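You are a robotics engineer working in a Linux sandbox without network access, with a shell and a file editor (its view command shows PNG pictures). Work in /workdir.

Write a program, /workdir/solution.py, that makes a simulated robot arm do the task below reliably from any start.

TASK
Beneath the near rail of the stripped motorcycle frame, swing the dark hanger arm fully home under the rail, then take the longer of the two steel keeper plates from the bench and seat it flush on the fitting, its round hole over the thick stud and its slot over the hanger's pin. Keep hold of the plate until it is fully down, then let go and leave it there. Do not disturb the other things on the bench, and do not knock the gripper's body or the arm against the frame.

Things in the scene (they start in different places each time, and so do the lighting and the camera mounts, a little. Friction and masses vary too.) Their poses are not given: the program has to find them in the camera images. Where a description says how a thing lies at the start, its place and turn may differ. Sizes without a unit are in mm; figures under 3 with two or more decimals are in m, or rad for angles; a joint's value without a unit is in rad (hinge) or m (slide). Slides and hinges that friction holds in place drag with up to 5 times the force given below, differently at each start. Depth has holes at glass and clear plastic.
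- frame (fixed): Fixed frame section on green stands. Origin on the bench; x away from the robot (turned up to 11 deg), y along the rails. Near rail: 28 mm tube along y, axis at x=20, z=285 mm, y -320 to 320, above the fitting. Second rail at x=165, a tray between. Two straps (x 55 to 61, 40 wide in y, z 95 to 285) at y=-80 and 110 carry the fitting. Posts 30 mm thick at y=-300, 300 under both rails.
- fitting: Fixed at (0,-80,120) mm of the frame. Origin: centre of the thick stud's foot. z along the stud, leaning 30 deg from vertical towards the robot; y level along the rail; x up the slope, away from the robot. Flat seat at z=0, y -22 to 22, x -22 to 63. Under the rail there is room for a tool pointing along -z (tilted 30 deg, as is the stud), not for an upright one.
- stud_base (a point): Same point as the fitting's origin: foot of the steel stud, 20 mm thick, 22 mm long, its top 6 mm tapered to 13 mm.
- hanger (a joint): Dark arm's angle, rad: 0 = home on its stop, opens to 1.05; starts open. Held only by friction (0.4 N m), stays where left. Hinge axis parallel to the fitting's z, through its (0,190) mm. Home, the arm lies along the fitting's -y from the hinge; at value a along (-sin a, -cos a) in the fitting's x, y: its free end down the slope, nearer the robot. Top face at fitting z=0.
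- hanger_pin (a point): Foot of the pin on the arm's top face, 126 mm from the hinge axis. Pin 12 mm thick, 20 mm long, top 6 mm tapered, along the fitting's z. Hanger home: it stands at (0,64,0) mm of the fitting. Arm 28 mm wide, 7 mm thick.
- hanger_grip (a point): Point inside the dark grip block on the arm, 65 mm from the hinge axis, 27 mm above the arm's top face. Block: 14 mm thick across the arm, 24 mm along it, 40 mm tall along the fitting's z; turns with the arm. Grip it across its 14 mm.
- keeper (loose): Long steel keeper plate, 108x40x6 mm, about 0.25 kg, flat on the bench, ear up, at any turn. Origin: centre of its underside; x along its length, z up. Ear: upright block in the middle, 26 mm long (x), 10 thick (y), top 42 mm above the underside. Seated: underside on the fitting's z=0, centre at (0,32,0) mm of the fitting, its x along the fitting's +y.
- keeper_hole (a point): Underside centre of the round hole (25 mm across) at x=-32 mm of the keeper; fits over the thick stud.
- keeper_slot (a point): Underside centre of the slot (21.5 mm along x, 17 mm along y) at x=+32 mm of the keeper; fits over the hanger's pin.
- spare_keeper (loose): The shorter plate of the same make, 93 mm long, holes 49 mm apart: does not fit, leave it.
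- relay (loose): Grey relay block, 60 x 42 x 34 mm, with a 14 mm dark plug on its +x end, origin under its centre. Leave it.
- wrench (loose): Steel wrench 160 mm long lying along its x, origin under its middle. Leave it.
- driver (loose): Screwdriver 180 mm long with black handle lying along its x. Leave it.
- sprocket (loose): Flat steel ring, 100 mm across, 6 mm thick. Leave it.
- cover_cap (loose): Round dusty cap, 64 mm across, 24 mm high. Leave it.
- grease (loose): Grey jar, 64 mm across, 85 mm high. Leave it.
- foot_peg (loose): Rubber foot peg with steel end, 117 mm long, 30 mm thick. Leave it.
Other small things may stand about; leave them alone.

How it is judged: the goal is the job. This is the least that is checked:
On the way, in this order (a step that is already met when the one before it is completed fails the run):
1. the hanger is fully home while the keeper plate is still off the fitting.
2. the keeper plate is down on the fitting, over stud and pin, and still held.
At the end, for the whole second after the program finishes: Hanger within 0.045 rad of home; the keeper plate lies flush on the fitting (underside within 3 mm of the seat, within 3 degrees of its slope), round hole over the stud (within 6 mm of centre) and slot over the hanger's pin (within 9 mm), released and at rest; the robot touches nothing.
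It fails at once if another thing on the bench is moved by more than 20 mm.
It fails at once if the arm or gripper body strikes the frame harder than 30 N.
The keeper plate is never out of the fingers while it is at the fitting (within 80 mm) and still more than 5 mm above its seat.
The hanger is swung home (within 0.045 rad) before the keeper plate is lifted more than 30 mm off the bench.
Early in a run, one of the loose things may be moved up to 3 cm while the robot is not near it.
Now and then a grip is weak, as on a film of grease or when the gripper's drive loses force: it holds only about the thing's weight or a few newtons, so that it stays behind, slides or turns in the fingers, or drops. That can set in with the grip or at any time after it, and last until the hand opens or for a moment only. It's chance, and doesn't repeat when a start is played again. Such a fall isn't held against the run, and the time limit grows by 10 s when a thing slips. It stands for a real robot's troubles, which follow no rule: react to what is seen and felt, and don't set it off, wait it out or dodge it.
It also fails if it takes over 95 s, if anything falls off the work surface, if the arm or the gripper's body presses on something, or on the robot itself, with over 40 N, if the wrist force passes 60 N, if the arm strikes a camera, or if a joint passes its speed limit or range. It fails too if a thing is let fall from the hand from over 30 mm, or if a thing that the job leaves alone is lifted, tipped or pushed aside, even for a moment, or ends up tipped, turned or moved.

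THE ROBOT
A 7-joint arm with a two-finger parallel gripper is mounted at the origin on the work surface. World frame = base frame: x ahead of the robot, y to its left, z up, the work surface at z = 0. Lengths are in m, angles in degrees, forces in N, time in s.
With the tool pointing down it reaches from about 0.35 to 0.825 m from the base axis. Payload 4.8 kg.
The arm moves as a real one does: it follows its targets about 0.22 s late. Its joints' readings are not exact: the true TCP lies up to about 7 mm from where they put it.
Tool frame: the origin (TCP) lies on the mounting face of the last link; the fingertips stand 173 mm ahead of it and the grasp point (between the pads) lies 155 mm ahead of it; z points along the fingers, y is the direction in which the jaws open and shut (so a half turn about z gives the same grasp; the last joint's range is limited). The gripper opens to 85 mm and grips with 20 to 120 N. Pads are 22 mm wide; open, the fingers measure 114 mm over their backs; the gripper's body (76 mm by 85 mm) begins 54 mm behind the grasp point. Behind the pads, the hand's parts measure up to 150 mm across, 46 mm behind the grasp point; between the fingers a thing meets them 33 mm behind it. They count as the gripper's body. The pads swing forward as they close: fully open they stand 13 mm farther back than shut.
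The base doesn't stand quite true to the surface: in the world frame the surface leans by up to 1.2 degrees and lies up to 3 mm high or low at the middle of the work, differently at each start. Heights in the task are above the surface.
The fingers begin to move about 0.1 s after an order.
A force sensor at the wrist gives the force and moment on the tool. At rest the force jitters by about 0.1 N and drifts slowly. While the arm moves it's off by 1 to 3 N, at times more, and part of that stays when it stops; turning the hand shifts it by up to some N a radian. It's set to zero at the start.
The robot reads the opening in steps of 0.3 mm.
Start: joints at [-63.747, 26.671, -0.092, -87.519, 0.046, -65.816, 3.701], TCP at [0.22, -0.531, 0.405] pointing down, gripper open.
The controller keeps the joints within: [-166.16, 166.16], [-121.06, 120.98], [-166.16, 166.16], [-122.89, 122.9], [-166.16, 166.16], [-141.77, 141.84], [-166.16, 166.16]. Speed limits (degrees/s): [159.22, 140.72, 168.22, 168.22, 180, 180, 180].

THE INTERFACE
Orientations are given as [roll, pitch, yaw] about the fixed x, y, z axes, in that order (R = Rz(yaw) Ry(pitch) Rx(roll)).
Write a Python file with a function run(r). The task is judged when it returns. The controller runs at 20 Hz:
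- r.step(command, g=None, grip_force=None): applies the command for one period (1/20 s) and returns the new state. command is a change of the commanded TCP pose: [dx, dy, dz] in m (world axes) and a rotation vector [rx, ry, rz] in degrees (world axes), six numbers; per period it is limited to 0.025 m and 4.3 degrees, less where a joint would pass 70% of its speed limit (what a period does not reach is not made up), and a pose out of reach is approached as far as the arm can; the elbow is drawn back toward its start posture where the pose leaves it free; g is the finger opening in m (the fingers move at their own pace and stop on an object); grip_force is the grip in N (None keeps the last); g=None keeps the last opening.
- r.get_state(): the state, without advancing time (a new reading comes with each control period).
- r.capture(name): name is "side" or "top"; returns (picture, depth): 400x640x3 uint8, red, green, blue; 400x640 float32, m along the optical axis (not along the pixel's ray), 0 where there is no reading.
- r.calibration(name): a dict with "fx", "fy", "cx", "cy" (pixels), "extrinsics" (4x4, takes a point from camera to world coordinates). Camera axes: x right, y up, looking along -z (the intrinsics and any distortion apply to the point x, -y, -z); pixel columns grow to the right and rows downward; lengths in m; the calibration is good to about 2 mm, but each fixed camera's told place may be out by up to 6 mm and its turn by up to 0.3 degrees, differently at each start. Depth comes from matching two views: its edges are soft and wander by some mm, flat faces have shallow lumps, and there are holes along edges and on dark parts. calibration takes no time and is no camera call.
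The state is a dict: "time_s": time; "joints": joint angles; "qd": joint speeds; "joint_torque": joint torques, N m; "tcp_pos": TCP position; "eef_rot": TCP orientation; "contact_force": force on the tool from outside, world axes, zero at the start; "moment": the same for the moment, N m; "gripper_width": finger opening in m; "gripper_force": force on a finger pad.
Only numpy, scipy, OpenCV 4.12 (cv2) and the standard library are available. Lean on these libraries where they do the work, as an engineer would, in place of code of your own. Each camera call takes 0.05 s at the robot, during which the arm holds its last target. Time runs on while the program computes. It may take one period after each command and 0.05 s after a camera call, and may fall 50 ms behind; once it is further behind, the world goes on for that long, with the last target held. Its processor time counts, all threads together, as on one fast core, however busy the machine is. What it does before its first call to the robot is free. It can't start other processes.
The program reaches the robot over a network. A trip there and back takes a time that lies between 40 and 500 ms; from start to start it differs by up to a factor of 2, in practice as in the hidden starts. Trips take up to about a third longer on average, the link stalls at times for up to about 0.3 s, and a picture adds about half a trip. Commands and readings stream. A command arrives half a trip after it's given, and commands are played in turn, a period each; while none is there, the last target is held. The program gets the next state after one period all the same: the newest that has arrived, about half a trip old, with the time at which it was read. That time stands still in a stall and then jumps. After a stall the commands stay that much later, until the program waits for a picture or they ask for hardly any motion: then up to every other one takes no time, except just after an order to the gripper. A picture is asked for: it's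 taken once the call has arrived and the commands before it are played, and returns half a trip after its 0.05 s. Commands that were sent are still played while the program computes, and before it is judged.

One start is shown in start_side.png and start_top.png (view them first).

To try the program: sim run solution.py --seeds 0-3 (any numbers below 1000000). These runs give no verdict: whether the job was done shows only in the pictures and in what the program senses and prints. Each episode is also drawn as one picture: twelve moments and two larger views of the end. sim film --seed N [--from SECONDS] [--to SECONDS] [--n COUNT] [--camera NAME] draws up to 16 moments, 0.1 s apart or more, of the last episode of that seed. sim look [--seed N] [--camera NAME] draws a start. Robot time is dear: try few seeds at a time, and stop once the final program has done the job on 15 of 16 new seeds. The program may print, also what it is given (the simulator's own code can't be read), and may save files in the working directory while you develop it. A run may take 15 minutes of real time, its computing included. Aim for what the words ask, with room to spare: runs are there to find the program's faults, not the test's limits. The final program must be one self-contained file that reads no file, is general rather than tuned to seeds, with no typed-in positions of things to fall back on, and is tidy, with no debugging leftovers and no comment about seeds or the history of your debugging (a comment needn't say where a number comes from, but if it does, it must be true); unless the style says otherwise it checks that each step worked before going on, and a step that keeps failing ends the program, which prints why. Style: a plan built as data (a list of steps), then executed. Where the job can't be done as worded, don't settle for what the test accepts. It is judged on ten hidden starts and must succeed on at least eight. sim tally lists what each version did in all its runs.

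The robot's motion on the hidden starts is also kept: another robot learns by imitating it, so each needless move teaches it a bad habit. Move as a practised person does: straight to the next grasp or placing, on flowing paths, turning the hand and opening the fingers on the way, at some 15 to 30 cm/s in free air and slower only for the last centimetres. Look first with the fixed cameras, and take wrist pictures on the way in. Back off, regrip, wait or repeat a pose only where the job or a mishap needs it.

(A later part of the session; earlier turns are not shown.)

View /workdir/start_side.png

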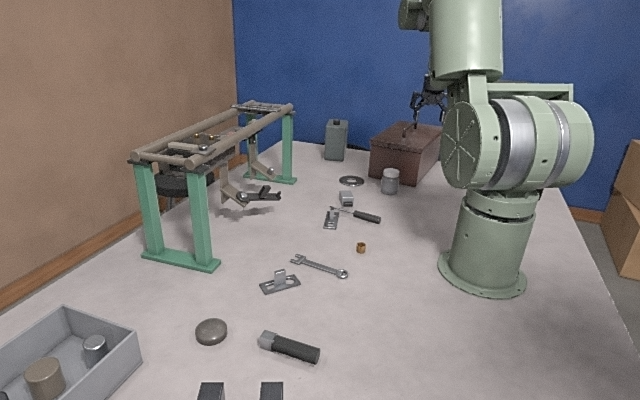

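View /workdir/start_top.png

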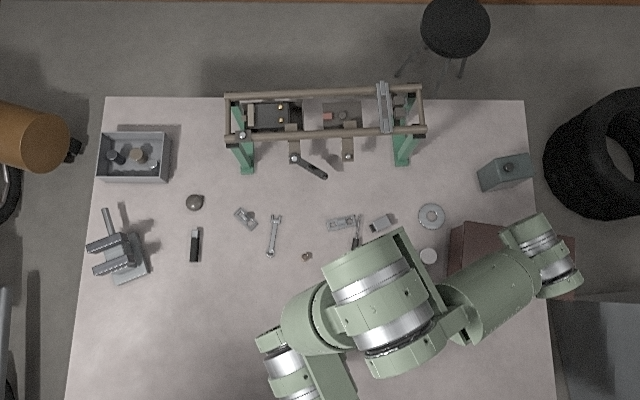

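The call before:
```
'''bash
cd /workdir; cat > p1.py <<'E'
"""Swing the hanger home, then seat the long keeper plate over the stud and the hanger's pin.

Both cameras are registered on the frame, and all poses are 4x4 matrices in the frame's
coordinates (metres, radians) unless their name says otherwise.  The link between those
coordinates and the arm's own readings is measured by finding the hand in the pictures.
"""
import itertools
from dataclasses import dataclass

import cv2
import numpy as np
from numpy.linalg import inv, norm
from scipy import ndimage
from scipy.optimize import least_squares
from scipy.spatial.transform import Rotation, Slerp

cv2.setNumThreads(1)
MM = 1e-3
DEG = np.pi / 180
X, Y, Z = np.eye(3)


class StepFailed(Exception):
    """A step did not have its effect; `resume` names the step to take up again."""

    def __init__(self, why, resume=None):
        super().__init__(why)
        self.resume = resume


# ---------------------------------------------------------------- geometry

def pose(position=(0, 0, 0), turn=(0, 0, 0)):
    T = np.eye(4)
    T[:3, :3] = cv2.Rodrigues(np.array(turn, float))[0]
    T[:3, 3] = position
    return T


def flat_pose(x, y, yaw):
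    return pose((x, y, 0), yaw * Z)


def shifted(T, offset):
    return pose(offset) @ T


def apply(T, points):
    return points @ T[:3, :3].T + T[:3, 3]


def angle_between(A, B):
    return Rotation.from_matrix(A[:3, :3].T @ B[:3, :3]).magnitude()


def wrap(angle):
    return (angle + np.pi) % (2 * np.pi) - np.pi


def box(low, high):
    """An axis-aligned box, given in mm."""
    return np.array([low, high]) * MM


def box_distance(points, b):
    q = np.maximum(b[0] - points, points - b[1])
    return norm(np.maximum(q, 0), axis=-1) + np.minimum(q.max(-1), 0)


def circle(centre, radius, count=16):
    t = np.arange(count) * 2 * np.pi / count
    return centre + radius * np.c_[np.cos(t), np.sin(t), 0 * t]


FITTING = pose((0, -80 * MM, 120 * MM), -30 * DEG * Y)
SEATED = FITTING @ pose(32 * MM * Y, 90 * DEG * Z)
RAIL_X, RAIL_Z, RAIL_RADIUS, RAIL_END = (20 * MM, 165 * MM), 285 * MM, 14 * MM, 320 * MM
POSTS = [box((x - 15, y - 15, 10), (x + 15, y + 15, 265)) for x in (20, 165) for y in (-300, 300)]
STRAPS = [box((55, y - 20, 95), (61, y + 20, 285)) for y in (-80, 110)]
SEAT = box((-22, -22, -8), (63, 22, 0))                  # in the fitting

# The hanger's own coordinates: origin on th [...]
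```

```text
0 [579.67 -48.32  -0.76] [8.64 8.61 9.03] 0.22 0.03
     [ 67. 207. 120.] 0.37 L [ 0. 11. 57. 72.] 375 [0.76, 0.76] [-5.94 -0.57  3.33] 0.04 0.16
     [ 73.  -4. 178.] 0.26 L [ 6.  0. 31. 10.] 405 [0.68, 0.78] [0.35 0.76 2.67] 0.04 0.15
     [ 76. -70.   4.] 0.38 L [0. 0. 0. 1.] 68 [0.3] [0. 0. 0.] 0.03 0.08
     [  75. -116.  333.] 0.36 S [12. 25.  1.  0.] 62 [0.32] [0. 0. 0.] 0.04 0.08
     [ 38. 139.  68.] 0.21 S [16. 23.  0. 15.] 465 [0.49, 1.0] [  0.71  -4.   -14.39] 0.04 0.22
     [  79. -156.  272.] 0.32 L [10.  0. 12.  5.] 301 [0.66, 0.61] [-1.05 -4.32  9.36] 0.04 0.15
     [  86. -234.  175.] 0.38 S [11. 18.  0.  4.] 330 [0.59, 0.82] [-4.71  5.58 -5.61] 0.04 0.12
     [  67. -277.  171.] 0.37 L [ 0.  3. 12. 12.] 332 [0.67, 0.87] [ 1.64  1.7  -6.01] 0.04 0.22
     [  70. -299.  155.] 0.42 S [2. 2. 0. 5.] 317 [0.51, 0.9] [ 0.    0.02 -0.  ] 0.04 0.19
     [  7. -74.   5.] 0.34 L [ 0.  1. 11. 12.] 258 [0.58, 0.47] [-0.39  0.96  3.69] 0.04 0.18
     [  9. -89. 182.] 0.36 L [0. 0. 0. 3.] 223 [0.53, 0.41] [-0.08  0.04  0.14] 0.04 0.12
     [-84. 181.   5.] 0.49 L [  0.  38. 349. 343.] 922 [1.0, 1.0] [-0.55 -0.94  1.38] 0.04 0.14
     [-123. -234.  308.] 0.52 S [101.  99.   6.   0.] 387 [0.6, 1.0] [-0.7  -2.78  4.  ] 0.03 0.18
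     [-255.  592.  311.] 0.16 S [ 4. 25. 11.  0.] 651 [1.0, 0.33] [-1.58  2.79 -0.65] 0.04 0.17
     [-359.  541.  243.] 0.23 S [61. 52.  6.  0.] 916 [1.0, 0.61] [4.29 0.18 3.68] 0.04 0.3
     [-281.  579.  217.] 0.23 S [46. 53. 44.  0.] 913 [1.0, 0.52] [-3.08 -1.7  -1.19] 0.04 0.25
1 [647.81  21.71  -5.89] [6.34 6.32 6.42] 0.21 0.03
     [  96. -386.  353.] 0.38 L [12.  0. 20. 17.] 216 [0.42, 0.38] [-2.01  4.26  0.34] 0.03 0.16
     [ 107. -229.   60.] 0.31 S [2. 2. 0. 0.] 345 [0.55, 0.81] [4.34 3.38 6.38] 0.03 0.12
     [ 108. -204.   76.] 0.23 S [2. 2. 0. 1.] 237 [0.53, 0.7] [-0.99  1.46 10.38] 0.03 0.12
     [103. -48.   9.] 0.41 S [112. 114.   0.  16.] 213 [0.53, 0.48] [-2.6   2.54  5.99] 0.03 0.15
     [ 89. -76. 143.] 0.43 L [ 0.  4. 11. 14.] 210 [0.37, 0.33] [ 1.04 -5.51 -1.4 ] 0.05 0.16
     [ 58. -76. 224.] 0.36 S [19.  5.  4.  0.] 211 [0.46, 0.43] [ 0.01 -0.   -0.03] 0.04 0.16
     [  49. -107.  318.] 0.32 S [18. 10.  5.  0.] 167 [0.5, 0.48] [-2.76 -0.48 11.55] 0.03 0.12
     [ 76. 129. 198.] 0.24 L [0. 0. 6. 5.] 184 [0.59] [0. 0. 0.] 0.03 0.06
     [ 29. -69. 216.] 0.3 L [ 5.  0. 11. 10.] 299 [0.72, 0.56] [-4.68  8.66 -8.65] 0.03 0.12
     [ 10. -96.  21.] 0.28 S [ 2. 23.  0. 11.] 230 [0.57, 0.44] [-5.66  9.6   1.98] 0.03 0.17
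     [ 47. 155. 294.] 0.23 L [3. 0. 9. 6.] 304 [0.63, 0.8] [-0.71 -4.44 -1.66] 0.03 0.14
     [ 83. 356. 180.] 0.31 L [ 2.  0. 34. 31.] 965 [0.34, 1.0] [2.84 4.59 5.5 ] 0.04 0.08
     [ 44. 332.   1.] 0.34 L [ 0.  2. 11. 17.] 894 [0.5, 1.0] [-3.33  3.83 10.4 ] 0.03 0.22
     [ 30. 315.   8.] 0.47 S [ 2. 17.  0. 12.] 865 [0.56, 1.0] [ 1.2  -2.13  8.84] 0.04 0.21
     [-309. -575.   75.] 0.3 L [0. 2. 5. 3.] 106 [0.72] [0. 0. 0.] 0.04 0.08
     [-309. -533.   90.] 0.31 L [ 0.  2. 15. 14.] 287 [0.46, 0.74] [0. 0. 0.] 0.04 0.13
     [-136.  340.    2.] 0.46 L [  0.   9. 299. 281.] 936 [1.0, 1.0] [-0.31 -3.    0.46] 0.04 0.17
     [-213.   35.  279.] 0.56 S [179. 178.  17.   0.] 481 [1.0, 1.0] [-1.01 -2.47  0.2 ] 0.04 0.17
     [-306. -350.  285.] 0.28 S [15. 12.  5.  0.] 349 [0.55, 1.0] [ 0.01  0.03 -0.34] 0.04 0.2
     [-350.  -67.  169.] 0.29 S [ 4. 12.  0.  6.] 580 [0.65, 1.0] [-2.69 -4.93 -8.01] 0.05 0.14
     [-438. -397.  347.] 0.39 S [4. 3. 3. 0.] 498 [0.57, 1.0] [-3.2  -3.63  1.67] 0.04 0.09
     [-437.  -15.  329.] 0.16 S [6. 4. 0. 0.] 258 [1.0] [0. 0. 0.] 0.04 0.11
     [ 66. 162.   2.] 0.32 S [3. 5. 0. 2.] 277 [0.66, 0.53] [-0.43 -0.16 10.32] 0.04 0.15
     [-115.  577.   13.] 0.14 S [36. 53.  0. 14.] 1127 [1.0, 0.7] [ 0.58 -0.04  1.13] 0.04 0.21
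     [-226.  590.   92.] 0.13 S [14. 21.  0.  4.] 1101 [1.0, 0.42] [ 0.42  0.86 -0.36] 0.04 0.21
     [-153.  619.  120.] 0.17 S [40. 45.  0.  6.] 1154 [1.0, 0.45] [-1.48  1.13  5.13] 0.04 0.12
     [-112.  622.  335.] 0.16 L [ 7.  0. 70. 60.] 1352 [1.0, 0.59] [ 1.03 -1.25 -3.43] 0.04 0.22
2 [646.79 153.69   0.54] [4.9  4.88 5.21] 0.21 0.04
     [ 107. -223.  244.] 0.3 S [19.  4. 21.  0.] 383 [0.54, 0.6] [ 0.37 -0.68  2.61] 0.04 0.1
     [109. -21.  65.] 0.33 S [8. 7. 0. 1.] 120 [0.37] [0. 0. 0.] 0.04 0.11
     [ 84. 346.   2.] 0.43 L [ 0. 10. 44. 51.] 503 [0.77] [0. 0. 0.] 0.04 0.14
     [ 80. 194. 228.] 0.34 L [ 8.  0. 45. 36.] 406 [0.52, 0.71] [ 4.15 -1.66 -6.22] 0.04 0.23
     [ 75. 168.  83.] 0.33 S [62. 68.  0. 30.] 424 [0.56, 0.92] [0.33 6.74 1.14] 0.04 0.24
     [  71. -112.  144.] 0.37 S [2. 2. 0. 0.] 192 [0.53, 0.36] [-3.45 -2.18 -0.08] 0.04 0.2
     [ 41. 116. 252.] 0.26 L [ 2.  0. 14. 11.] 465 [0.41, 1.0] [ 0.82  0.25 13.28] 0.03 0.23
     [  36. -306.  176.] 0.53 S [48. 63.  0. 22.] 387 [0.55, 1.0] [-0.02 -2.   -0.68] 0.04 0.12
     [ 14. -78. 222.] 0.29 S [25. 17. 20.  0.] 354 [0.63, 0.71] [-5.87  2.16  1.51] 0.04 0.17
     [ -87. -171.  216.] 0.6 L [ 19.   0. 129. 119.] 578 [1.0, 1.0] [-0.94 -2.48  1.45] 0.04 0.17
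     [-260.   84.  350.] 0.42 S [365. 357.  31.   0.] 786 [1.0, 1.0] [-0.87 -0.79  2.5 ] 0.04 0.22
     [-274. -280.   25.] 0.44 L [ 0. 16. 18. 26.] 576 [0.62, 1.0] [-4.73  0.11  3.86] 0.04 0.21
     [-300.  546.   36.] 0.46 S [ 94. 107.   0.  15.] 3001 [0.52, 1.0] [-1.18 -1.68 -5.36] 0.04 0.18
     [-356. -216.  237.] 0.17 L [  5.   0. 229. 202.] 600 [0.61, 1.0] [-0.17  0.19  1.44] 0.04 0.23
     [-334.  377.  104.] 0.14 L [ 0.  2. 26. 33.] 1006 [1.0, 0.5] [-0.32  3.29  0.87] 0.04 0.19
     [-245.  422.  122.] 0.15 S [58. 59.  0. 20.] 1016 [1.0, 0.47] [-2.2  -4.49 10.9 ] 0.05 0.2
     [-279.  424.  138.] 0.17 S [23. 23.  0.  6.] 1317 [1.0, 0.48] [2.16 2.8  9.4 ] 0.04 0.21
3 [672.13  35.57   3.27] [7.5  7.48 7.61] 0.21 0.04
     [ 84. 177. 191.] 0.32 L [ 5.  0. 24. 17.] 351 [0.52, 0.84] [ 1.64 -2.24  5.62] 0.04 0.2
     [ 61. 157. 119.] 0.27 L [ 0. 23. 27. 50.] 477 [0.54, 1.0] [ 4.66 -0.5   9.7 ] 0.04 0.16
     [ 44. 146.  90.] 0.31 L [ 0. 19. 21. 38.] 329 [0.52, 1.0] [5.08 5.11 2.77] 0.04 0.23
     [ 35. -48. 109.] 0.36 S [11. 24.  0. 12.] 286 [0.6, 0.58] [0.23 1.96 1.95] 0.04 0.13
     [  1.  44. 300.] 0.25 S [28. 29.  2.  0.] 366 [0.71, 1.0] [ 0.35 -0.13 -0.07] 0.04 0.15
     [-146. -306.  302.] 0.52 L [14.  0. 40. 25.] 452 [1.0, 1.0] [ 1.53 -3.43 -0.61] 0.04 0.22
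     [-248.  130.  325.] 0.46 S [193. 194.   3.   0.] 569 [1.0, 1.0] [-0.77 -2.03  2.29] 0.04 0.22
     [-317.  517.  304.] 0.17 L [10.  0.  6.  0.] 816 [1.0, 0.36] [ 2.19 -0.23 -2.62] 0.04 0.22
     [-316.  528.  302.] 0.21 L [13.  0. 11.  9.] 764 [1.0, 0.4] [0.03 0.05 0.01] 0.04 0.22
     [-419.  464.  195.] 0.28 L [ 5.  0. 57. 42.] 994 [1.0, 0.65] [ 6.19  2.27 -0.93] 0.04 0.15
     [-409.  488.  280.] 0.37 L [ 7.  0. 23. 18.] 1550 [1.0, 0.59] [0.22 0.22 0.72] 0.04 0.2
     [-421.  479.  131.] 0.29 L [  0.  36. 118. 118.] 975 [1.0, 0.45] [-4.58  4.39 10.9 ] 0.04 0.2
4 [622.1  -28.86  -4.23] [7.57 7.53 7.88] 0.2 0.04
     [ 44. 133.  73.] 0.33 S [65. 73.  0. 22.] 375 [0.46, 1.0] [ 2.56  0.83 -4.31] 0.04 0.15
     [ 103. -265.  152.] 0.36 L [0. 2. 1. 9.] 299 [0.53, 0.57] [ 2.19  3.99 -2.75] 0.03 0.12
     [ 10. -93. 202.] 0.3 L [1. 0. 5. 6.] 301 [0.64, 0.52] [-2.89 -0.14 -1.4 ] 0.04 0.15
     [-208.   80.  132.] 0.48 L [  0.  54. 246. 267.] 703 [1.0, 1.0] [-0.6  -2.    1.27] 0.04 0.18
     [-285.  264.  349.] 0.47 S [454. 441.  36.   0.] 724 [1.0, 1.0] [ 0.1  -1.87  0.51] 0.04 0.22
     [-131. -350.  312.] 0.19 L [35.  0. 89. 87.] 388 [0.71, 0.91] [-1.18  2.5   2.88] 0.03 0.22
     [-230. -182.   89.] 0.25 S [27. 29.  0.  6.] 491 [0.61, 1.0] [ 0.15  2.08 -1.16] 0.04 0.18
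     [-293.  586.  117.] 0.12 S [26. 26.  0.  6.] 1397 [1.0, 0.58] [ 1.71  2.2  -1.05] 0.05 0.25
5 [585.    44.74   3.29] [5.12 5.05 5.33] 0.24 0.04
     [116. 613. 301.] 0.37 S [50. 28. 13.  0.] 1990 [0.98, 1.0] [-0.72  3.51 -3.67] 0.03 0.28
     [ 94.  -8. 158.] 0.27 S [10.  4.  0.  1.] 298 [0.48, 0.74] [-4.16  1.64  2.41] 0.04 0.15
     [  69. -131.   45.] 0.28 L [0. 3. 6. 1.] 115 [0.66] [0. 0. 0.] 0.04 0.06
     [  66. -178.  107.] 0.3 L [ 0.  8. 23. 27.] 314 [0.89, 0.34] [ 0.9  -0.55  4.34] 0.04 0.14
     [ 84. 176. 188.] 0.31 S [61. 48. 21.  0.] 266 [0.43, 0.52] [ 6.35  0.86 -2.11] 0.04 0.18
     [ 74. 391. 274.] 0.19 L [1. 0. 2. 2.] 1126 [0.5, 0.99] [ 2.87 -3.4   8.08] 0.04 0.18
     [ 23. 151. 282.] 0.28 L [ 6.  0. 16. 32.] 383 [0.58, 1.0] [3.74 2.67 1.61] 0.04 0.2
     [  29. -122.  217.] 0.33 L [2. 0. 4. 3.] 216 [0.63, 0.33] [-0.73 -0.21  5.29] 0.04 0.13
     [-11. -63. 152.] 0.31 L [ 0.  5. 42. 66.] 433 [0.74, 0.8] [ 1.37 -0.97 -1.5 ] 0.04 0.18
     [ -2.  78. 274.] 0.23 S [ 3. 17.  6.  0.] 361 [0.49, 1.0] [-3.59 -2.2   2.84] 0.04 0.2
     [-96. -20. 338.] 0.45 S [207. 195.  21.   0.] 530 [1.0, 1.0] [-0.33 -2.08  1.5 ] 0.04 0.2
     [-220. -183.  187.] 0.59 S [78. 91.  9.  0.] 424 [0.52, 1.0] [ 2.95  7.43 -1.1 ] 0.04 0.15
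     [-339.  -39.  192.] 0.12 L [  4.   0. 115. 115.] 770 [0.66, 1.0] [-1.75  1.62  0.9 ] 0.04 0.14
     [-438.   47.   30.] 0.13 S [21.  9.  0.  8.] 798 [0.38, 1.0] [-1.58 -2.08 -4.08] 0.04 0.17
     [-198. -368.  262.] 0.64 L [10.  0. 14.  6.] 187 [1.0] [0. 0. 0.] 0.04 0.09
     [ 94. 251. 186.] 0.38 L [ 2.  0. 25. 23.] 636 [0.48, 0.64] [-0.23 -5.77  5.36] 0.04 0.11
     [ 79. 611.  67.] 0.31 S [45. 42.  0. 76.] 3079 [0.96, 1.0] [-2.1   3.43 10.72] 0.04 0.25
     [-278.  537.  111.] 0.28 L [ 0.  1. 58. 64.] 1645 [1.0, 0.67] [-2.    4.61 -3.79] 0.04 0.22
6 [524.13 -83.86   0.42] [6.52 6.53 6.36] 0.19 0.04
     [109. 533. 293.] 0.35 S [75. 67. 33.  0.] 982 [1.0, 1.0] [-1.67  2.99 -2.01] 0.04 0.23
     [  83. -212.  239.] 0.33 S [2. 3. 2. 0.] 319 [0.49, 0.77] [-0.56 -0.15  0.89] 0.03 0.13
     [ 78.  46. 125.] 0.3 S [13. 12.  0.  9.] 215 [0.39, 0.55] [4.65 3.92 6.36] 0.04 0.18
     [ 59. 215.  91.] 0.4 S [11.  8.  0.  7.] 457 [0.85, 0.54] [-10.72   3.84  -5.09] 0.04 0.15
     [ 57. 161.  90.] 0.34 L [ 0. 11. 34. 37.] 276 [0.61, 0.33] [-1.77  5.   -1.36] 0.04 0.13
     [ 58.  70. 291.] 0.33 S [ 5.  3. 17.  0.] 262 [0.45, 0.81] [ 0.6   6.87 -2.17] 0.04 0.13
     [  47. -110.  140.] 0.3 L [ 0.  2.  9. 11.] 151 [0.42, 0.4] [-1.79 -3.13  2.63] 0.03 0.18
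     [   7. -328.  277.] 0.42 L [13.  0. 22. 21.] 405 [0.85, 0.92] [-1.79  3.83  6.42] 0.04 0.09
     [ 56. 339.  25.] 0.27 L [0. 4. 1. 2.] 642 [0.35, 1.0] [-2.11  2.39  9.92] 0.04 0.13
     [ -6. 179. 269.] 0.51 L [ 26.   0. 116. 102.] 597 [0.94, 1.0] [-0.99  0.78 -0.4 ] 0.05 0.23
     [-107. -134.  169.] 0.5 S [123. 113.   0.   7.] 292 [0.53, 0.94] [ 2.46 -0.23 -0.91] 0.03 0.17
     [ -90. -167.   74.] 0.36 S [28. 29.  0.  7.] 405 [0.71, 0.94] [-3.21  5.67 -7.11] 0.04 0.2
     [-140. -473.   94.] 0.31 L [ 0.  8. 21. 23.] 142 [0.49] [0. 0. 0.] 0.04 0.12
     [  78. -248.  230.] 0.38 S [12.  3.  7.  0.] 364 [0.57, 0.85] [0.66 5.87 2.84] 0.04 0.16
     [-449.   49.   69.] 0.19 S [3. 2. 0. 1.] 50 [0.31] [0. 0. 0.] 0.03 0.11
7 [547.19  99.99   2.58] [8.83 8.8  8.89] 0.19 0.04
     [  63. -363.  190.] 0.25 S [35. 25.  5.  0.] 244 [0.54, 0.54] [-0.4   1.    1.95] 0.04 0.18
     [  66. -127.  361.] 0.25 L [ 1.  0. 72. 70.] 381 [0.52, 0.79] [1.48 0.69 3.  ] 0.03 0.16
     [ 50. -98.  24.] 0.25 S [4. 1. 0. 1.] 281 [0.37, 0.43] [-1.47 -0.23 -6.56] 0.04 0.1
     [ 84. -31.  23.] 0.3 L [ 0.  4. 13. 15.] 296 [0.4, 0.34] [-0.2  -0.18 -0.17] 0.04 0.15
     [86. 10. 19.] 0.25 L [ 0.  1. 15.  9.] 419 [0.53, 0.64] [-0.02 -0.48  0.97] 0.04 0.14
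     [ 81.  75. 132.] 0.18 L [ 0.  4. 26. 35.] 349 [0.32, 0.92] [-6.63  1.38 -0.19] 0.04 0.16
     [ 54. 371.  92.] 0.4 S [95. 87.  0.  9.] 893 [0.47, 1.0] [1.48 0.7  5.47] 0.04 0.24
     [ -74. -143.  212.] 0.5 L [ 40.   0. 221. 197.] 610 [1.0, 0.9] [-0.44 -1.99 -1.08] 0.04 0.13
     [-200. -427.   70.] 0.14 L [ 0.  1. 30. 24.] 386 [0.47, 1.0] [-2.26 -6.91  0.15] 0.04 0.16
     [-181. -310.  248.] 0.43 S [143. 136.   5.   0.] 398 [0.96, 1.0] [-0.34 -0.51 -1.13] 0.04 0.18
     [-422.    4.  166.] 0.14 L [ 0.  6.  8. 10.] 622 [0.43, 1.0] [0.61 0.53 0.02] 0.04 0.12
     [-34. -67. 348.] 0.37 S [10. 26. 12.  0.] 422 [0.84, 0.39] [0.12 0.05 0.02] 0.04 0.16
     [-202.  464.  287.] 0.35 S [65. 66.  8.  0.] 1210 [1.0, 0.64] [-2.25  2.65 -2.63] 0.04 0.14
     [-78. 492. 292.] 0.23 S [42. 57.  8.  0.] 787 [1.0, 0.45] [ 5.6  -4.83 -8.07] 0.04 0.25
8 [596.32  57.6    3.42] [9.42 9.42 9.63] 0.21 0.04
     [ 91. 217. 131.] 0.29 L [ 0.  5.  7. 13.] 305 [0.53, 0.3] [ 8.1  -4.16  3.03] 0.04 0.2
     [ 92. 184. 113.] 0.15 S [ 5. 10.  0.  4.] 256 [0.4, 0.48] [ 0.02 -1.56 -9.09] 0.03 0.19
     [ 79. 133. 196.] 0.17 L [2. 0. 2. 1.] 279 [0.9] [0. 0. 0.] 0.03 0.11
     [ 88.  25. 360.] 0.24 L [11.  0. 12.  7.] 426 [0.59, 0.88] [-2.55  0.24 -3.44] 0.04 0.21
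     [ 73. -99.  53.] 0.29 S [4. 5. 0. 7.] 248 [0.49, 0.39] [-3.71  1.49 -1.04] 0.04 0.17
     [ 49. 352. 180.] 0.23 L [ 7.  0. 54. 45.] 910 [0.41, 1.0] [-0.59  1.47  5.77] 0.04 0.18
     [  89. -256.   53.] 0.31 S [ 5. 14.  0.  7.] 206 [0.33, 0.6] [ 2.58 -5.39  2.5 ] 0.04 0.21
     [ 62.  84. 141.] 0.17 L [ 0.  8. 26. 23.] 428 [0.53, 1.0] [-2.99 -2.3  -2.99] 0.04 0.17
     [ 33. -57.   1.] 0.33 S [3. 6. 0. 1.] 118 [0.55] [0. 0. 0.] 0.04 0.08
     [-54.  99.  18.] 0.2 L [ 0.  3. 52. 54.] 903 [0.7, 1.0] [3.34 1.59 0.35] 0.04 0.13
     [-141. -166.   59.] 0.47 L [  0.  11. 215. 236.] 557 [1.0, 1.0] [ 0.55  0.99 -0.05] 0.04 0.19
     [-187.  228.  208.] 0.43 S [362. 355.  47.   0.] 696 [1.0, 1.0] [ 1.74 -1.82  2.45] 0.03 0.23
     [-194. -406.  244.] 0.21 S [20. 20.  5.  0.] 491 [0.78, 1.0] [-2.81 -0.46 -1.28] 0.04 0.18
     [  70. -290.  349.] 0.36 S [ 9. 12.  8.  0.] 264 [0.48, 0.7] [-4.26  5.84 -5.94] 0.04 0.17
     [-287.  477.  298.] 0.27 S [21. 18. 12.  0.] 1002 [1.0, 0.46] [-3.07  1.35  7.92] 0.04 0.21
     [-211.  509.  324.] 0.26 S [16.  6.  3.  0.] 926 [1.0, 0.55] [ 1.95  0.17 -6.99] 0.05 0.14
     [-294.  473.  302.] 0.19 S [40.  3.  1.  0.] 1050 [1.0, 0.46] [-0.9   1.04  6.86] 0.04 0.25
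     [  8. 603. 273.] 0.36 S [20.  2.  4.  0.] 2071 [0.91, 1.0] [ 0.25 -3.34 -5.73] 0.04 0.32
9 [614.69 109.56  -8.21] [7.56 7.55 7.65] 0.19 0.04
     [ 75. 386. 249.] 0.2 S [53. 40.  6.  0.] 743 [0.92] [0. 0. 0.] 0.04 0.15
     [ 92.  24. 113.] 0.25 S [10. 11.  0.  1.] 370 [0.62, 0.68] [-1.59 -0.62  4.32] 0.04 0.11
     [ 54. 114. 238.] 0.21 L [3. 0. 9. 2.] 406 [0.44, 1.0] [ 5.15 -4.05  6.03] 0.04 0.21
     [  79. -148.  111.] 0.24 S [2. 1. 0. 7.] 266 [0.68, 0.58] [-2.89  1.47  2.91] 0.04 0.17
     [  93. -193.  286.] 0.21 L [ 1.  0. 19. 20.] 256 [0.54, 0.67] [-1.3   3.62 10.57] 0.05 0.13
     [  95. -349.  255.] 0.25 L [12.  0. 29. 26.] 266 [0.43, 0.81] [ 7.35 -7.19 13.33] 0.04 0.15
     [ -63. -338.   94.] 0.47 L [ 0. 18. 95. 99.] 489 [1.0, 1.0] [-0.16  0.62 -1.94] 0.04 0.17
     [-177. -125.   90.] 0.47 S [155. 166.   0.  20.] 585 [1.0, 1.0] [-0.19 -0.44 -0.22] 0.04 0.19
     [-310. -214.  349.] 0.16 S [12. 14.  1.  0.] 640 [0.75, 1.0] [ 0.04 -5.54 -5.01] 0.04 0.1
     [-439.  599.  246.] 0.35 S [54. 54.  4.  0.] 4579 [0.56, 1.0] [ 0.18  1.32 -2.44] 0.04 0.26
     [-326.  392.  303.] 0.19 S [41. 51.  2.  0.] 788 [1.0, 0.43] [ 0.63 -0.29  0.34] 0.04 0.18
< truncated lines 167-463 >
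... S [129. 120.   0.   5.] 1088 [1.0, 0.46] [-4.2   0.2  -7.13] 0.04 0.25
29 [583.7   -1.07  -5.26] [5.16 5.13 5.35] 0.19 0.04
     [106. 397.  58.] 0.14 S [1. 5. 0. 6.] 561 [0.37, 1.0] [ 4.86 -1.16 15.16] 0.03 0.22
     [ 65. 362. 228.] 0.23 S [21.  3. 13.  0.] 485 [1.0] [0. 0. 0.] 0.04 0.13
     [ 74.  89. 125.] 0.28 S [5. 0. 0. 1.] 328 [1.0] [0. 0. 0.] 0.04 0.08
     [ 71.  50. 266.] 0.26 S [10.  0. 11.  0.] 548 [0.64, 0.98] [-1.6   4.69 -1.38] 0.03 0.16
     [ 66.  -7. 186.] 0.31 S [10.  4.  1.  0.] 455 [0.68, 0.76] [1.41 0.64 2.27] 0.04 0.15
     [  68. -124.  300.] 0.3 S [ 5. 10.  3.  0.] 92 [0.46] [0. 0. 0.] 0.04 0.1
     [  68. -241.  183.] 0.35 L [ 3.  0. 17. 14.] 350 [0.67, 0.79] [-5.78  3.68 -2.07] 0.04 0.14
     [  70. -342.  345.] 0.33 L [ 2.  0. 13. 13.] 153 [0.94] [0. 0. 0.] 0.04 0.1
     [  1. -83. 211.] 0.38 S [23.  2. 16.  0.] 292 [0.62, 0.73] [-1.55  3.54  0.6 ] 0.04 0.18
     [ -94. -581.  274.] 0.24 L [ 7.  0. 12. 11.] 214 [0.46, 0.71] [-5.29  4.39 -6.03] 0.03 0.17
     [-230.  201.  162.] 0.5 S [341. 346.   0.  60.] 757 [1.0, 1.0] [ 0.36 -3.01  1.65] 0.04 0.15
     [-156. -317.   75.] 0.22 L [ 0.  6. 46. 46.] 404 [0.55, 1.0] [-0.59  1.22 -4.27] 0.03 0.15
     [-316. -107.  344.] 0.28 L [ 7.  0. 10. 31.] 697 [0.68, 1.0] [-2.46 -3.86 -4.53] 0.04 0.18
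     [-380.  -62.  139.] 0.13 S [3. 7. 0. 2.] 294 [0.33, 1.0] [-0.27 -0.62  1.33] 0.03 0.17
     [-15.  98. 204.] 0.46 L [ 33.   0. 115. 103.] 648 [0.6, 1.0] [ 1.9  -1.05  0.9 ] 0.04 0.17
     [ 21. 609.  69.] 0.43 S [29. 60.  0.  9.] 1858 [0.9, 0.95] [-1.72  2.04 -7.44] 0.03 0.27
     [-297.  515.  126.] 0.39 L [ 0.  4. 32. 29.] 905 [1.0, 0.44] [-0.46 -1.24 -0.91] 0.04 0.23
     [-259.  580.  237.] 0.27 L [ 9.  0. 63. 53.] 1177 [1.0, 0.57] [ 2.67 -3.85 -5.92] 0.04 0.28
30 [623.06 -24.66   0.03] [8.56 8.58 9.12] 0.17 0.03
     [ 105. -148.  336.] 0.27 L [ 5.  0. 17. 17.] 302 [0.52, 0.58] [1.02 1.02 1.73] 0.03 0.18
     [ 100. -247.  166.] 0.33 L [0. 3. 2. 3.] 344 [0.55, 0.75] [-2.1  -4.12 -4.62] 0.04 0.19
     [102. -30. 241.] 0.26 L [0. 0. 1. 1.] 202 [0.31, 0.59] [-0.24 -0.16 -0.46] 0.03 0.14
     [ 96. 203.  86.] 0.35 S [23.  3.  0. 31.] 298 [0.67, 0.42] [-14.83  -3.52  -3.86] 0.04 0.2
     [ 99. 225.  78.] 0.41 S [ 7.  6.  0. 12.] 398 [0.57, 0.62] [-0.82 -0.08 -5.84] 0.04 0.18
     [ 79. 361. 220.] 0.23 S [7. 6. 7. 0.] 574 [1.0] [0. 0. 0.] 0.03 0.13
     [  36. -121.  281.] 0.39 L [4. 0. 3. 2.] 175 [0.62, 0.33] [ 0.83  8.07 -0.6 ] 0.04 0.17
     [-132. -130.  332.] 0.57 L [ 21.   0. 240. 231.] 520 [1.0, 1.0] [-0.8  -1.21 -1.1 ] 0.04 0.17
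     [-168.  260.  155.] 0.55 S [358. 368.   0.  45.] 641 [1.0, 1.0] [-0.29 -1.25  0.58] 0.03 0.16
     [-191. -526.  281.] 0.24 L [ 6.  0.  5. 12.] 439 [0.72, 1.0] [-0.13 -0.56 -0.45] 0.04 0.12
     [-197. -549.  266.] 0.2 L [21.  0. 30. 14.] 221 [0.41, 1.0] [-1.95  3.26 -5.19] 0.03 0.16
     [-295.  -82.   12.] 0.53 S [29. 79.  0.  9.] 433 [0.44, 1.0] [1.31 2.91 5.78] 0.03 0.12
     [-210.  604.   24.] 0.13 S [28. 33.  0. 10.] 810 [1.0, 0.53] [ 5.52 -4.91 -6.94] 0.03 0.15
     [-290.  603.  125.] 0.17 S [10. 52.  0. 13.] 1212 [1.0, 0.46] [ 0.97  1.69 -0.35] 0.03 0.24
     [-204.  629.  140.] 0.16 S [54. 54.  0.  2.] 1290 [1.0, 0.44] [-1.21  5.25 -1.47] 0.04 0.24
31 [661.33 -38.76   4.92] [7.95 7.94 7.99] 0.18 0.03
     [  69. -303.   18.] 0.45 S [19. 23.  0.  4.] 373 [0.6, 0.71] [-0.96  0.98 -6.27] 0.03 0.11
     [ 108. -112.  264.] 0.27 L [5. 0. 3. 3.] 163 [0.35, 0.4] [-4.84 -0.9   1.68] 0.04 0.11
     [  79. -106.   32.] 0.34 S [6. 3. 0. 1.] 77 [0.35] [0. 0. 0.] 0.05 0.08
     [ 88. 373. 239.] 0.18 S [27. 17.  6.  0.] 653 [0.41, 1.0] [-0.62  7.91  0.64] 0.04 0.22
     [ 39. -68. 157.] 0.32 L [0. 3. 5. 8.] 208 [0.46, 0.41] [ 0.75 -0.88  4.92] 0.04 0.15
     [ 10. 119.  30.] 0.24 L [0. 1. 3. 2.] 465 [0.55, 1.0] [ 0.01 -0.1   0.12] 0.04 0.12
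     [-13.  68.  73.] 0.21 L [ 0.  5. 17. 14.] 410 [0.45, 1.0] [ 3.17  3.69 -1.42] 0.04 0.2
     [-204. -547.  264.] 0.25 S [33. 13. 20.  0.] 227 [0.42, 1.0] [ 2.73  1.61 -4.19] 0.04 0.2
     [-232. -526.  297.] 0.31 S [49. 58.  9.  0.] 256 [0.4, 1.0] [1.21 1.25 6.34] 0.03 0.14
     [-188.  -79.  155.] 0.48 L [  0.  13. 132. 142.] 555 [1.0, 1.0] [-0.3  -2.63  2.25] 0.04 0.15
     [-211. -202.   61.] 0.46 S [64. 73.  0. 31.] 315 [0.7, 1.0] [-0.25 -3.42  0.98] 0.04 0.22
     [-257.  609.   14.] 0.19 L [ 0.  1. 56. 37.] 1015 [1.0, 0.63] [-2.04  4.71 -4.11] 0.04 0.21
     [-326.  605.  104.] 0.35 L [ 0.  5. 14. 27.] 1180 [1.0, 0.54] [-0.8   5.85 -1.19] 0.04 0.25
32 [585.94 -14.03   3.62] [7.97 7.94 8.36] 0.21 0.04
     [ 85. 186. 102.] 0.33 L [0. 0. 3. 7.] 308 [0.49, 0.45] [ 2.59  8.2  -1.1 ] 0.04 0.16
     [ 91.  65. 122.] 0.27 L [ 0.  5.  8. 16.] 322 [0.36, 1.0] [-4.39  7.61 -1.41] 0.04 0.17
     [ 70.   6. 167.] 0.26 L [ 0. 12. 52. 56.] 557 [0.69, 0.82] [0.28 0.15 1.52] 0.04 0.13
     [  87. -114.  204.] 0.28 S [9. 6. 4. 0.] 161 [0.36, 0.33] [ 1.31  0.42 -0.89] 0.03 0.13
     [  88. -172.  151.] 0.25 L [ 0.  6. 19. 23.] 342 [0.64, 0.66] [ 3.47 -4.77 -4.28] 0.04 0.14
     [  75. -251.  311.] 0.3 L [1. 0. 8. 9.] 359 [0.73, 0.68] [ 1.77 -6.31 -0.74] 0.03 0.14
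     [ 67. -61. 195.] 0.37 S [1. 2. 3. 0.] 106 [0.35] [0. 0. 0.] 0.04 0.11
     [  63. -346.  274.] 0.35 L [ 4.  0. 23. 21.] 280 [0.41, 0.92] [-3.17 -1.28 -6.94] 0.04 0.14
     [-115. -565.   88.] 0.25 L [ 0.  3. 29. 29.] 266 [0.38, 1.0] [ 0.28 -0.69 -2.41] 0.04 0.16
     [-109. -600.   81.] 0.22 L [0. 4. 5. 6.] 200 [0.32, 0.75] [-0.51  1.3  -2.72] 0.04 0.2
     [-147.  -24.   49.] 0.48 S [240. 242.   0.  25.] 492 [1.0, 1.0] [ 0.48 -0.5   0.05] 0.04 0.14
     [-212.  395.  133.] 0.55 L [  0. 111. 450. 491.] 901 [1.0, 1.0] [ 1.93 -3.21  0.86] 0.04 0.21
     [ 80. 603.   6.] 0.41 L [ 0. 15. 35. 25.] 1292 [0.88, 0.9] [ 4.11  3.82 -5.73] 0.03 0.23
     [-168.  596.  230.] 0.14 S [21. 24.  6.  0.] 1084 [1.0, 0.71] [-0.83 -0.02 -5.05] 0.04 0.28
     [-205.  567.   23.] 0.14 S [2. 0. 0. 0.] 1028 [1.0, 0.68] [-2.1  -1.11  2.43] 0.03 0.25
     [-197.  606.  116.] 0.2 S [ 9. 11.  0. 31.] 1065 [1.0, 0.44] [ 0.71  0.09 -0.06] 0.04 0.21
33 [644.09 -67.58  -5.74] [7.55 7.54 7.64] 0.17 0.03
     [ 96. 276.  89.] 0.32 S [44. 49.  0. 12.] 552 [0.59, 1.0] [0.34 3.17 8.05] 0.03 0.18
     [106. 223. 117.] 0.42 S [19. 28.  0. 10.] 312 [0.62, 0.39] [-5.59  1.53  8.71] 0.04 0.23
     [108.  59. 130.] 0.23 L [ 0.  1. 14. 14.] 382 [0.42, 1.0] [-2.57  3.   -1.89] 0.04 0.17
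     [81. 90. 75.] 0.22 S [22.  5.  0.  2.] 453 [0.56, 1.0] [-3.99  3.28  0.99] 0.04 0.2
     [ 108. -155.  197.] 0.26 L [ 7.  0. 19. 13.] 269 [0.58, 0.61] [-0.16  0.65  2.95] 0.04 0.17
     [ 45. 130. 234.] 0.2 L [ 5.  0. 80. 85.] 392 [0.46, 1.0] [0.16 3.03 8.29] 0.04 0.22
     [  40. -114.  274.] 0.36 S [34. 32.  6.  0.] 240 [0.6, 0.46] [  4.53 -10.35  -1.02] 0.04 0.15
     [ 32. -47.  36.] 0.35 L [0. 7. 5. 3.] 358 [0.86, 0.62] [ 0.38  2.3  -3.73] 0.04 0.16
     [  69. -590.  332.] 0.26 L [ 1.  0. 23. 28.] 269 [0.62, 0.99] [-0.2   5.43  2.84] 0.04 0.21
     [-201.   37.  226.] 0.43 S [203. 181.  52.   0.] 537 [1.0, 1.0] [-0.26  0.92  2.31] 0.04 0.23
     [  82. -481.  109.] 0.24 L [ 0. 13. 30. 37.] 275 [1.0, 0.42] [-0.01 -1.46  2.37] 0.04 0.17
     [-247. -301.   85.] 0.48 L [ 0.  8. 16. 21.] 250 [0.4, 1.0] [ 1.57 -4.58  5.18] 0.04 0.21
     [-287.  624.  155.] 0.21 S [19. 28.  0.  7.] 893 [1.0, 0.54] [ 4.81  1.58 -2.31] 0.04 0.27
34 [586.32  25.58  -2.64] [6.9  6.9  7.04] 0.26 0.04
     [  85. -294.  262.] 0.36 S [ 7. 10.  5.  0.] 135 [0.31, 0.47] [-0.5   0.11 -2.92] 0.04 0.2
     [  76. -131.  266.] 0.27 L [ 6.  0. 11.  5.] 178 [0.59, 0.42] [-3.58  2.11 -2.37] 0.04 0.2
     [94. 27. 24.] 0.24 L [ 0.  9. 22. 14.] 486 [0.68, 0.88] [-2.63  4.9   2.47] 0.04 0.2
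     [ 95.  -9. 178.] 0.34 S [27. 28.  0.  7.] 381 [0.55, 0.78] [-1.17  3.74 -4.93] 0.04 0.19
     [ 74. 221. 128.] 0.35 L [ 0.  6. 26. 21.] 452 [0.81, 0.5] [ 6.47 -4.42  5.43] 0.04 0.18
     [ 71. 218. 125.] 0.4 L [ 0. 15. 34. 35.] 364 [0.82, 0.41] [ 4.02 -4.96  4.81] 0.04 0.22
     [-46. 201.   1.] 0.47 L [  0.  55. 349. 363.] 744 [1.0, 1.0] [ 0.6  -1.54  0.93] 0.04 0.2
     [-158. -225.   81.] 0.44 S [125. 126.   0.  29.] 406 [1.0, 1.0] [ 2.41 -2.77 -1.01] 0.04 0.16
     [-371. -477.  355.] 0.34 L [ 3.  0. 27. 26.] 344 [0.39, 1.0] [ 3.58  1.89 -3.43] 0.04 0.2
     [-414.   39.  154.] 0.07 S [18.  7.  0. 12.] 325 [0.39, 1.0] [-2.98 -5.37 -9.02] 0.04 0.2
     [-228.  503.  271.] 0.25 L [ 1.  0. 29. 21.] 933 [1.0, 0.54] [-0.79 -1.11 -1.53] 0.04 0.21
     [-138.  559.  116.] 0.29 S [35. 59.  0. 17.] 889 [1.0, 0.38] [-1.2   0.87  3.34] 0.04 0.22
     [-161.  548.  182.] 0.28 S [56. 50. 22.  0.] 862 [1.0, 0.62] [-0.53 -2.1  -2.63] 0.04 0.16
     [-226.  550.  296.] 0.32 L [13.  0. 19. 12.] 1024 [1.0, 0.46] [-2.34 -1.36 -1.73] 0.03 0.17
35 [619.64 -85.61  -2.  ] [5.05 5.04 5.31] 0.17 0.03
     [  68. -367.  266.] 0.24 L [ 1.  0. 16. 15.] 49 [0.36] [0. 0. 0.] 0.03 0.08
     [ 98.  -8. 304.] 0.3 L [ 2.  0. 14. 13.] 251 [0.52, 0.65] [ 1.32  0.76 -2.17] 0.03 0.1
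     [ 96.  49. 133.] 0.27 S [32. 30.  0.  7.] 188 [0.46, 0.48] [ 0.51  0.14 -0.01] 0.03 0.12
     [ 73. -79. 235.] 0.32 S [13. 10.  3.  0.] 183 [0.35, 0.39] [ 1.55 -0.36 -1.93] 0.04 0.14
     [ -27. -615.  281.] 0.27 L [ 6.  0. 16. 21.] 275 [0.48, 1.0] [-1.28  1.47 -2.67] 0.04 0.11
     [ 95. 153.   2.] 0.28 S [40. 48.  0.  7.] 184 [0.4, 0.54] [ 0.9  -2.95 -4.86] 0.03 0.12
     [-13.  29.  60.] 0.33 S [ 7. 11.  0.  4.] 264 [0.46, 1.0] [ 1.35  2.06 -0.44] 0.03 0.13
     [-171.    8.  102.] 0.57 L [  0.  30. 107. 118.] 613 [1.0, 1.0] [ 0.27 -2.64  1.37] 0.03 0.17
     [-212. -112.  160.] 0.45 S [100.  96.   0.  23.] 580 [0.98, 1.0] [0.82 2.46 0.29] 0.03 0.16
     [-297.   -5.  330.] 0.57 S [78. 73.  4.  0.] 423 [0.52, 1.0] [ 1.4   1.45 -2.9 ] 0.03 0.18
     [-330.   40.  139.] 0.31 L [0. 2. 4. 5.] 366 [1.0] [0. 0. 0.] 0.04 0.11
     [-321.   98.   55.] 0.18 L [ 0.  5. 52. 47.] 1008 [0.68, 1.0] [1.31 1.15 1.54] 0.04 0.16
     [-432. -308.  351.] 0.33 L [10.  0. 50. 37.] 516 [0.63, 1.0] [ -1.05   6.64 -13.38] 0.04 0.19
     [-396.  107.  307.] 0.11 S [1. 1. 3. 0.] 179 [1.0] [0. 0. 0.] 0.04 0.12
36 [ 549.51 -125.6     4.27] [8.07 8.05 8.35] 0.19 0.04
     [  93. -408.  214.] 0.31 S [22. 22.  2.  0.] 207 [0.45, 0.48] [ 1.13 -0.38 -7.05] 0.05 0.15
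     [  70. -144.  174.] 0.29 S [2. 5. 0. 2.] 190 [0.43, 0.46] [-0.76  0.59 -2.74] 0.05 0.13
     [  49. -347.  320.] 0.34 S [8. 9. 3. 0.] 118 [0.9] [0. 0. 0.] 0.04 0.1
     [ 69. -63. 168.] 0.3 L [ 0.  5.  7. 19.] 230 [0.43, 0.45] [ 3.31 -1.65 -4.11] 0.04 0.14
     [ 70. 150. 169.] 0.25 S [ 6. 13.  0. 12.] 349 [0.51, 0.68] [0.65 6.43 2.02] 0.04 0.15
     [ 70. 142. 120.] 0.29 S [2. 3. 0. 1.] 370 [0.52, 0.8] [2.03 0.85 2.89] 0.04 0.16
     [ 73. 218. 126.] 0.32 L [ 0.  2.  4. 11.] 356 [0.67, 0.43] [ 3.84 -2.42  1.49] 0.05 0.12
     [ 29. -68.  38.] 0.27 S [22. 13.  0.  7.] 191 [0.62, 0.39] [ -1.39   0.82 -10.03] 0.04 0.19
     [  30. -102.  185.] 0.32 S [32. 27. 14.  0.] 71 [0.42] [0. 0. 0.] 0.04 0.09
     [-14. -89. 176.] 0.35 S [15. 21.  0. 13.] 285 [0.68, 0.53] [0.   0.08 0.12] 0.04 0.16
     [-61.  23.  48.] 0.36 S [9. 6. 0. 1.] 499 [0.67, 0.99] [-1.93  1.59 -4.61] 0.04 0.1
     [-94. 117. 286.] 0.53 L [35.  0. 62. 37.] 649 [1.0, 1.0] [ 0.35 -1.68 -0.01] 0.04 0.19
     [-135. -249.   43.] 0.35 L [ 0.  2.  2. 18.] 410 [0.62, 0.99] [-3.27  0.69 -6.44] 0.05 0.24
     [-169. -103.   51.] 0.5 S [122. 127.   0.  29.] 381 [0.82, 1.0] [ 0.02  0.12 -0.1 ] 0.05 0.22
     [-375.   83.  156.] 0.12 S [16. 20.  0.  1.] 261 [0.31, 1.0] [-0.    4.78 -5.37] 0.04 0.22
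37 [610.65 -63.91   0.65] [6.21 6.21 6.29] 0.21 0.04
     [101. 162. 293.] 0.29 S [8. 5. 1. 0.] 117 [0.46] [0. 0. 0.] 0.05 0.12
     [ 92. 251.   0.] 0.31 L [ 0.  9. 11. 19.] 623 [0.56, 0.97] [0.03 0.01 0.01] 0.04 0.13
     [ 96. 366. 358.] 0.16 L [ 0.  0. 35. 36.] 657 [0.42, 1.0] [-2.38  0.13 -4.18] 0.04 0.24
     [ 41. 135.  63.] 0.16 L [0. 1. 5. 7.] 310 [0.54, 0.83] [0.74 1.16 0.9 ] 0.04 0.2
     [-142.  -88.  239.] 0.5 L [27.  0. 86. 85.] 526 [1.0, 1.0] [ 0.02 -0.01  0.07] 0.05 0.22
     [-201. -491.  294.] 0.25 L [ 2.  0. 18. 21.] 337 [0.56, 0.75] [-3.    0.97 -1.41] 0.04 0.15
     [-184.  101.  267.] 0.56 S [216. 220.  13.   0.] 491 [1.0, 1.0] [-0.34 -1.44  0.59] 0.05 0.18
     [-321.  -25.  355.] 0.18 S [12. 12.  2.  0.] 583 [0.64, 1.0] [0.09 0.76 1.21] 0.04 0.12
     [-228.  628.  292.] 0.19 S [27. 22.  1.  0.] 604 [1.0, 0.41] [ 5.15 -5.25 15.7 ] 0.04 0.28
38 [675.49 -89.72   1.88] [9.29 9.29 9.89] 0.2 0.04
     [ 108. -290.   42.] 0.51 L [ 0.  3. 10.  6.] 235 [0.39, 0.46] [-9.75 -2.15  0.3 ] 0.04 0.14
     [  82. -376.  302.] 0.47 S [10. 10.  4.  0.] 196 [0.32, 0.8] [-1.    4.22 -0.58] 0.04 0.17
     [ 61. -71.  20.] 0.41 S [8. 2. 0. 4.] 174 [0.38, 0.32] [-0.57  1.68  3.02] 0.04 0.2
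     [  60. -336.  336.] 0.45 L [ 2.  0. 13.  6.] 245 [0.38, 0.86] [-3.22  3.74 -5.34] 0.04 0.18
     [ -32. -593.  130.] 0.29 S [2. 8. 0. 2.] 220 [0.4, 1.0] [-0.05  0.01  0.03] 0.04 0.14
     [-185.  389.  326.] 0.51 L [ 32.   0. 297. 285.] 670 [1.0, 1.0] [-0.27 -0.23 -0.09] 0.04 0.21
     [-219. -298.   69.] 0.37 S [35. 21.  0.  9.] 366 [0.82, 1.0] [ 1.37 -2.84 -2.21] 0.04 0.21
     [-266. -504.  258.] 0.33 L [0. 0. 3. 3.] 90 [0.81] [0. 0. 0.] 0.04 0.05
     [-250.  121.   80.] 0.48 S [113. 129.   0.  17.] 613 [1.0, 1.0] [-0.54  0.55  1.43] 0.04 0.18
     [-300. -113.  225.] 0.19 L [ 5.  0. 32. 29.] 488 [0.52, 1.0] [-2.99  4.44  4.63] 0.04 0.17
     [-389.   16.  203.] 0.28 L [ 7.  0. 26. 12.] 691 [0.5, 1.0] [ 3.16  2.46 -0.25] 0.04 0.21
     [  61. -254.  174.] 0.31 L [ 0.  4. 10. 27.] 408 [0.94, 0.77] [-0.14  3.47  1.35] 0.05 0.21
     [ 51. 622. 189.] 0.38 S [32. 13.  8.  0.] 1178 [1.0, 0.77] [-2.05  0.59  2.74] 0.04 0.25
39 [650.73 -39.49   4.03] [7.47 7.45 7.82] 0.18 0.04
     [ 86. 216. 278.] 0.32 S [23. 24.  0.  0.] 407 [0.92, 0.43] [-2.21  1.03 16.09] 0.04 0.2
     [101. 163. 120.] 0.24 L [ 0.  4. 17. 21.] 255 [0.48, 0.64] [-5.02 12.64  5.88] 0.04 0.12
     [ 112. -220.  239.] 0.26 S [1. 3. 6. 0.] 331 [0.55, 0.77] [ 0.4   1.57 -1.08] 0.04 0.14
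     [  99. -374.  203.] 0.32 L [ 5.  0. 10.  4.] 160 [0.4, 0.52] [ 1.32 -0.98 -1.02] 0.03 0.13
     [ 100. -106.   38.] 0.28 S [ 8. 12.  0.  1.] 52 [0.31] [0. 0. 0.] 0.04 0.11
     [ 52. 161. 110.] 0.25 L [ 0. 12. 43. 48.] 392 [0.59, 1.0] [2.79 5.09 4.54] 0.04 0.22
     [ 38. 103. 257.] 0.26 S [4. 1. 4. 0.] 381 [0.41, 1.0] [ 1.16 -1.94  5.4 ] 0.04 0.21
     [  31. -107.  276.] 0.35 S [21. 17.  7.  0.] 246 [0.67, 0.45] [ 0.03 -4.39 -5.21] 0.04 0.18
     [  28. -335.  278.] 0.37 S [12. 26. 14.  0.] 346 [0.77, 1.0] [-0.65 -2.01 -1.51] 0.04 0.16
     [-151. -188.  356.] 0.43 L [ 1.  0. 48. 67.] 598 [1.0, 1.0] [ 2.51 -1.89  4.48] 0.04 0.19
     [-168. -557.  269.] 0.21 L [ 5.  0. 21. 16.] 198 [0.41, 1.0] [ -6.77   2.71 -11.34] 0.04 0.18
     [-196.  248.  275.] 0.52 S [445. 438.  35.   0.] 627 [1.0, 1.0] [ 0.03 -2.08  0.35] 0.04 0.19
     [-422.  608.  113.] 0.4 L [  0.  13. 220. 228.] 1755 [0.97, 1.0] [ 0.34 -1.79  2.42] 0.04 0.34
     [-377.  546.   16.] 0.17 L [ 0.  2. 21. 14.] 1128 [1.0, 0.71] [-3.08 -1.73  1.79] 0.04 0.25
```

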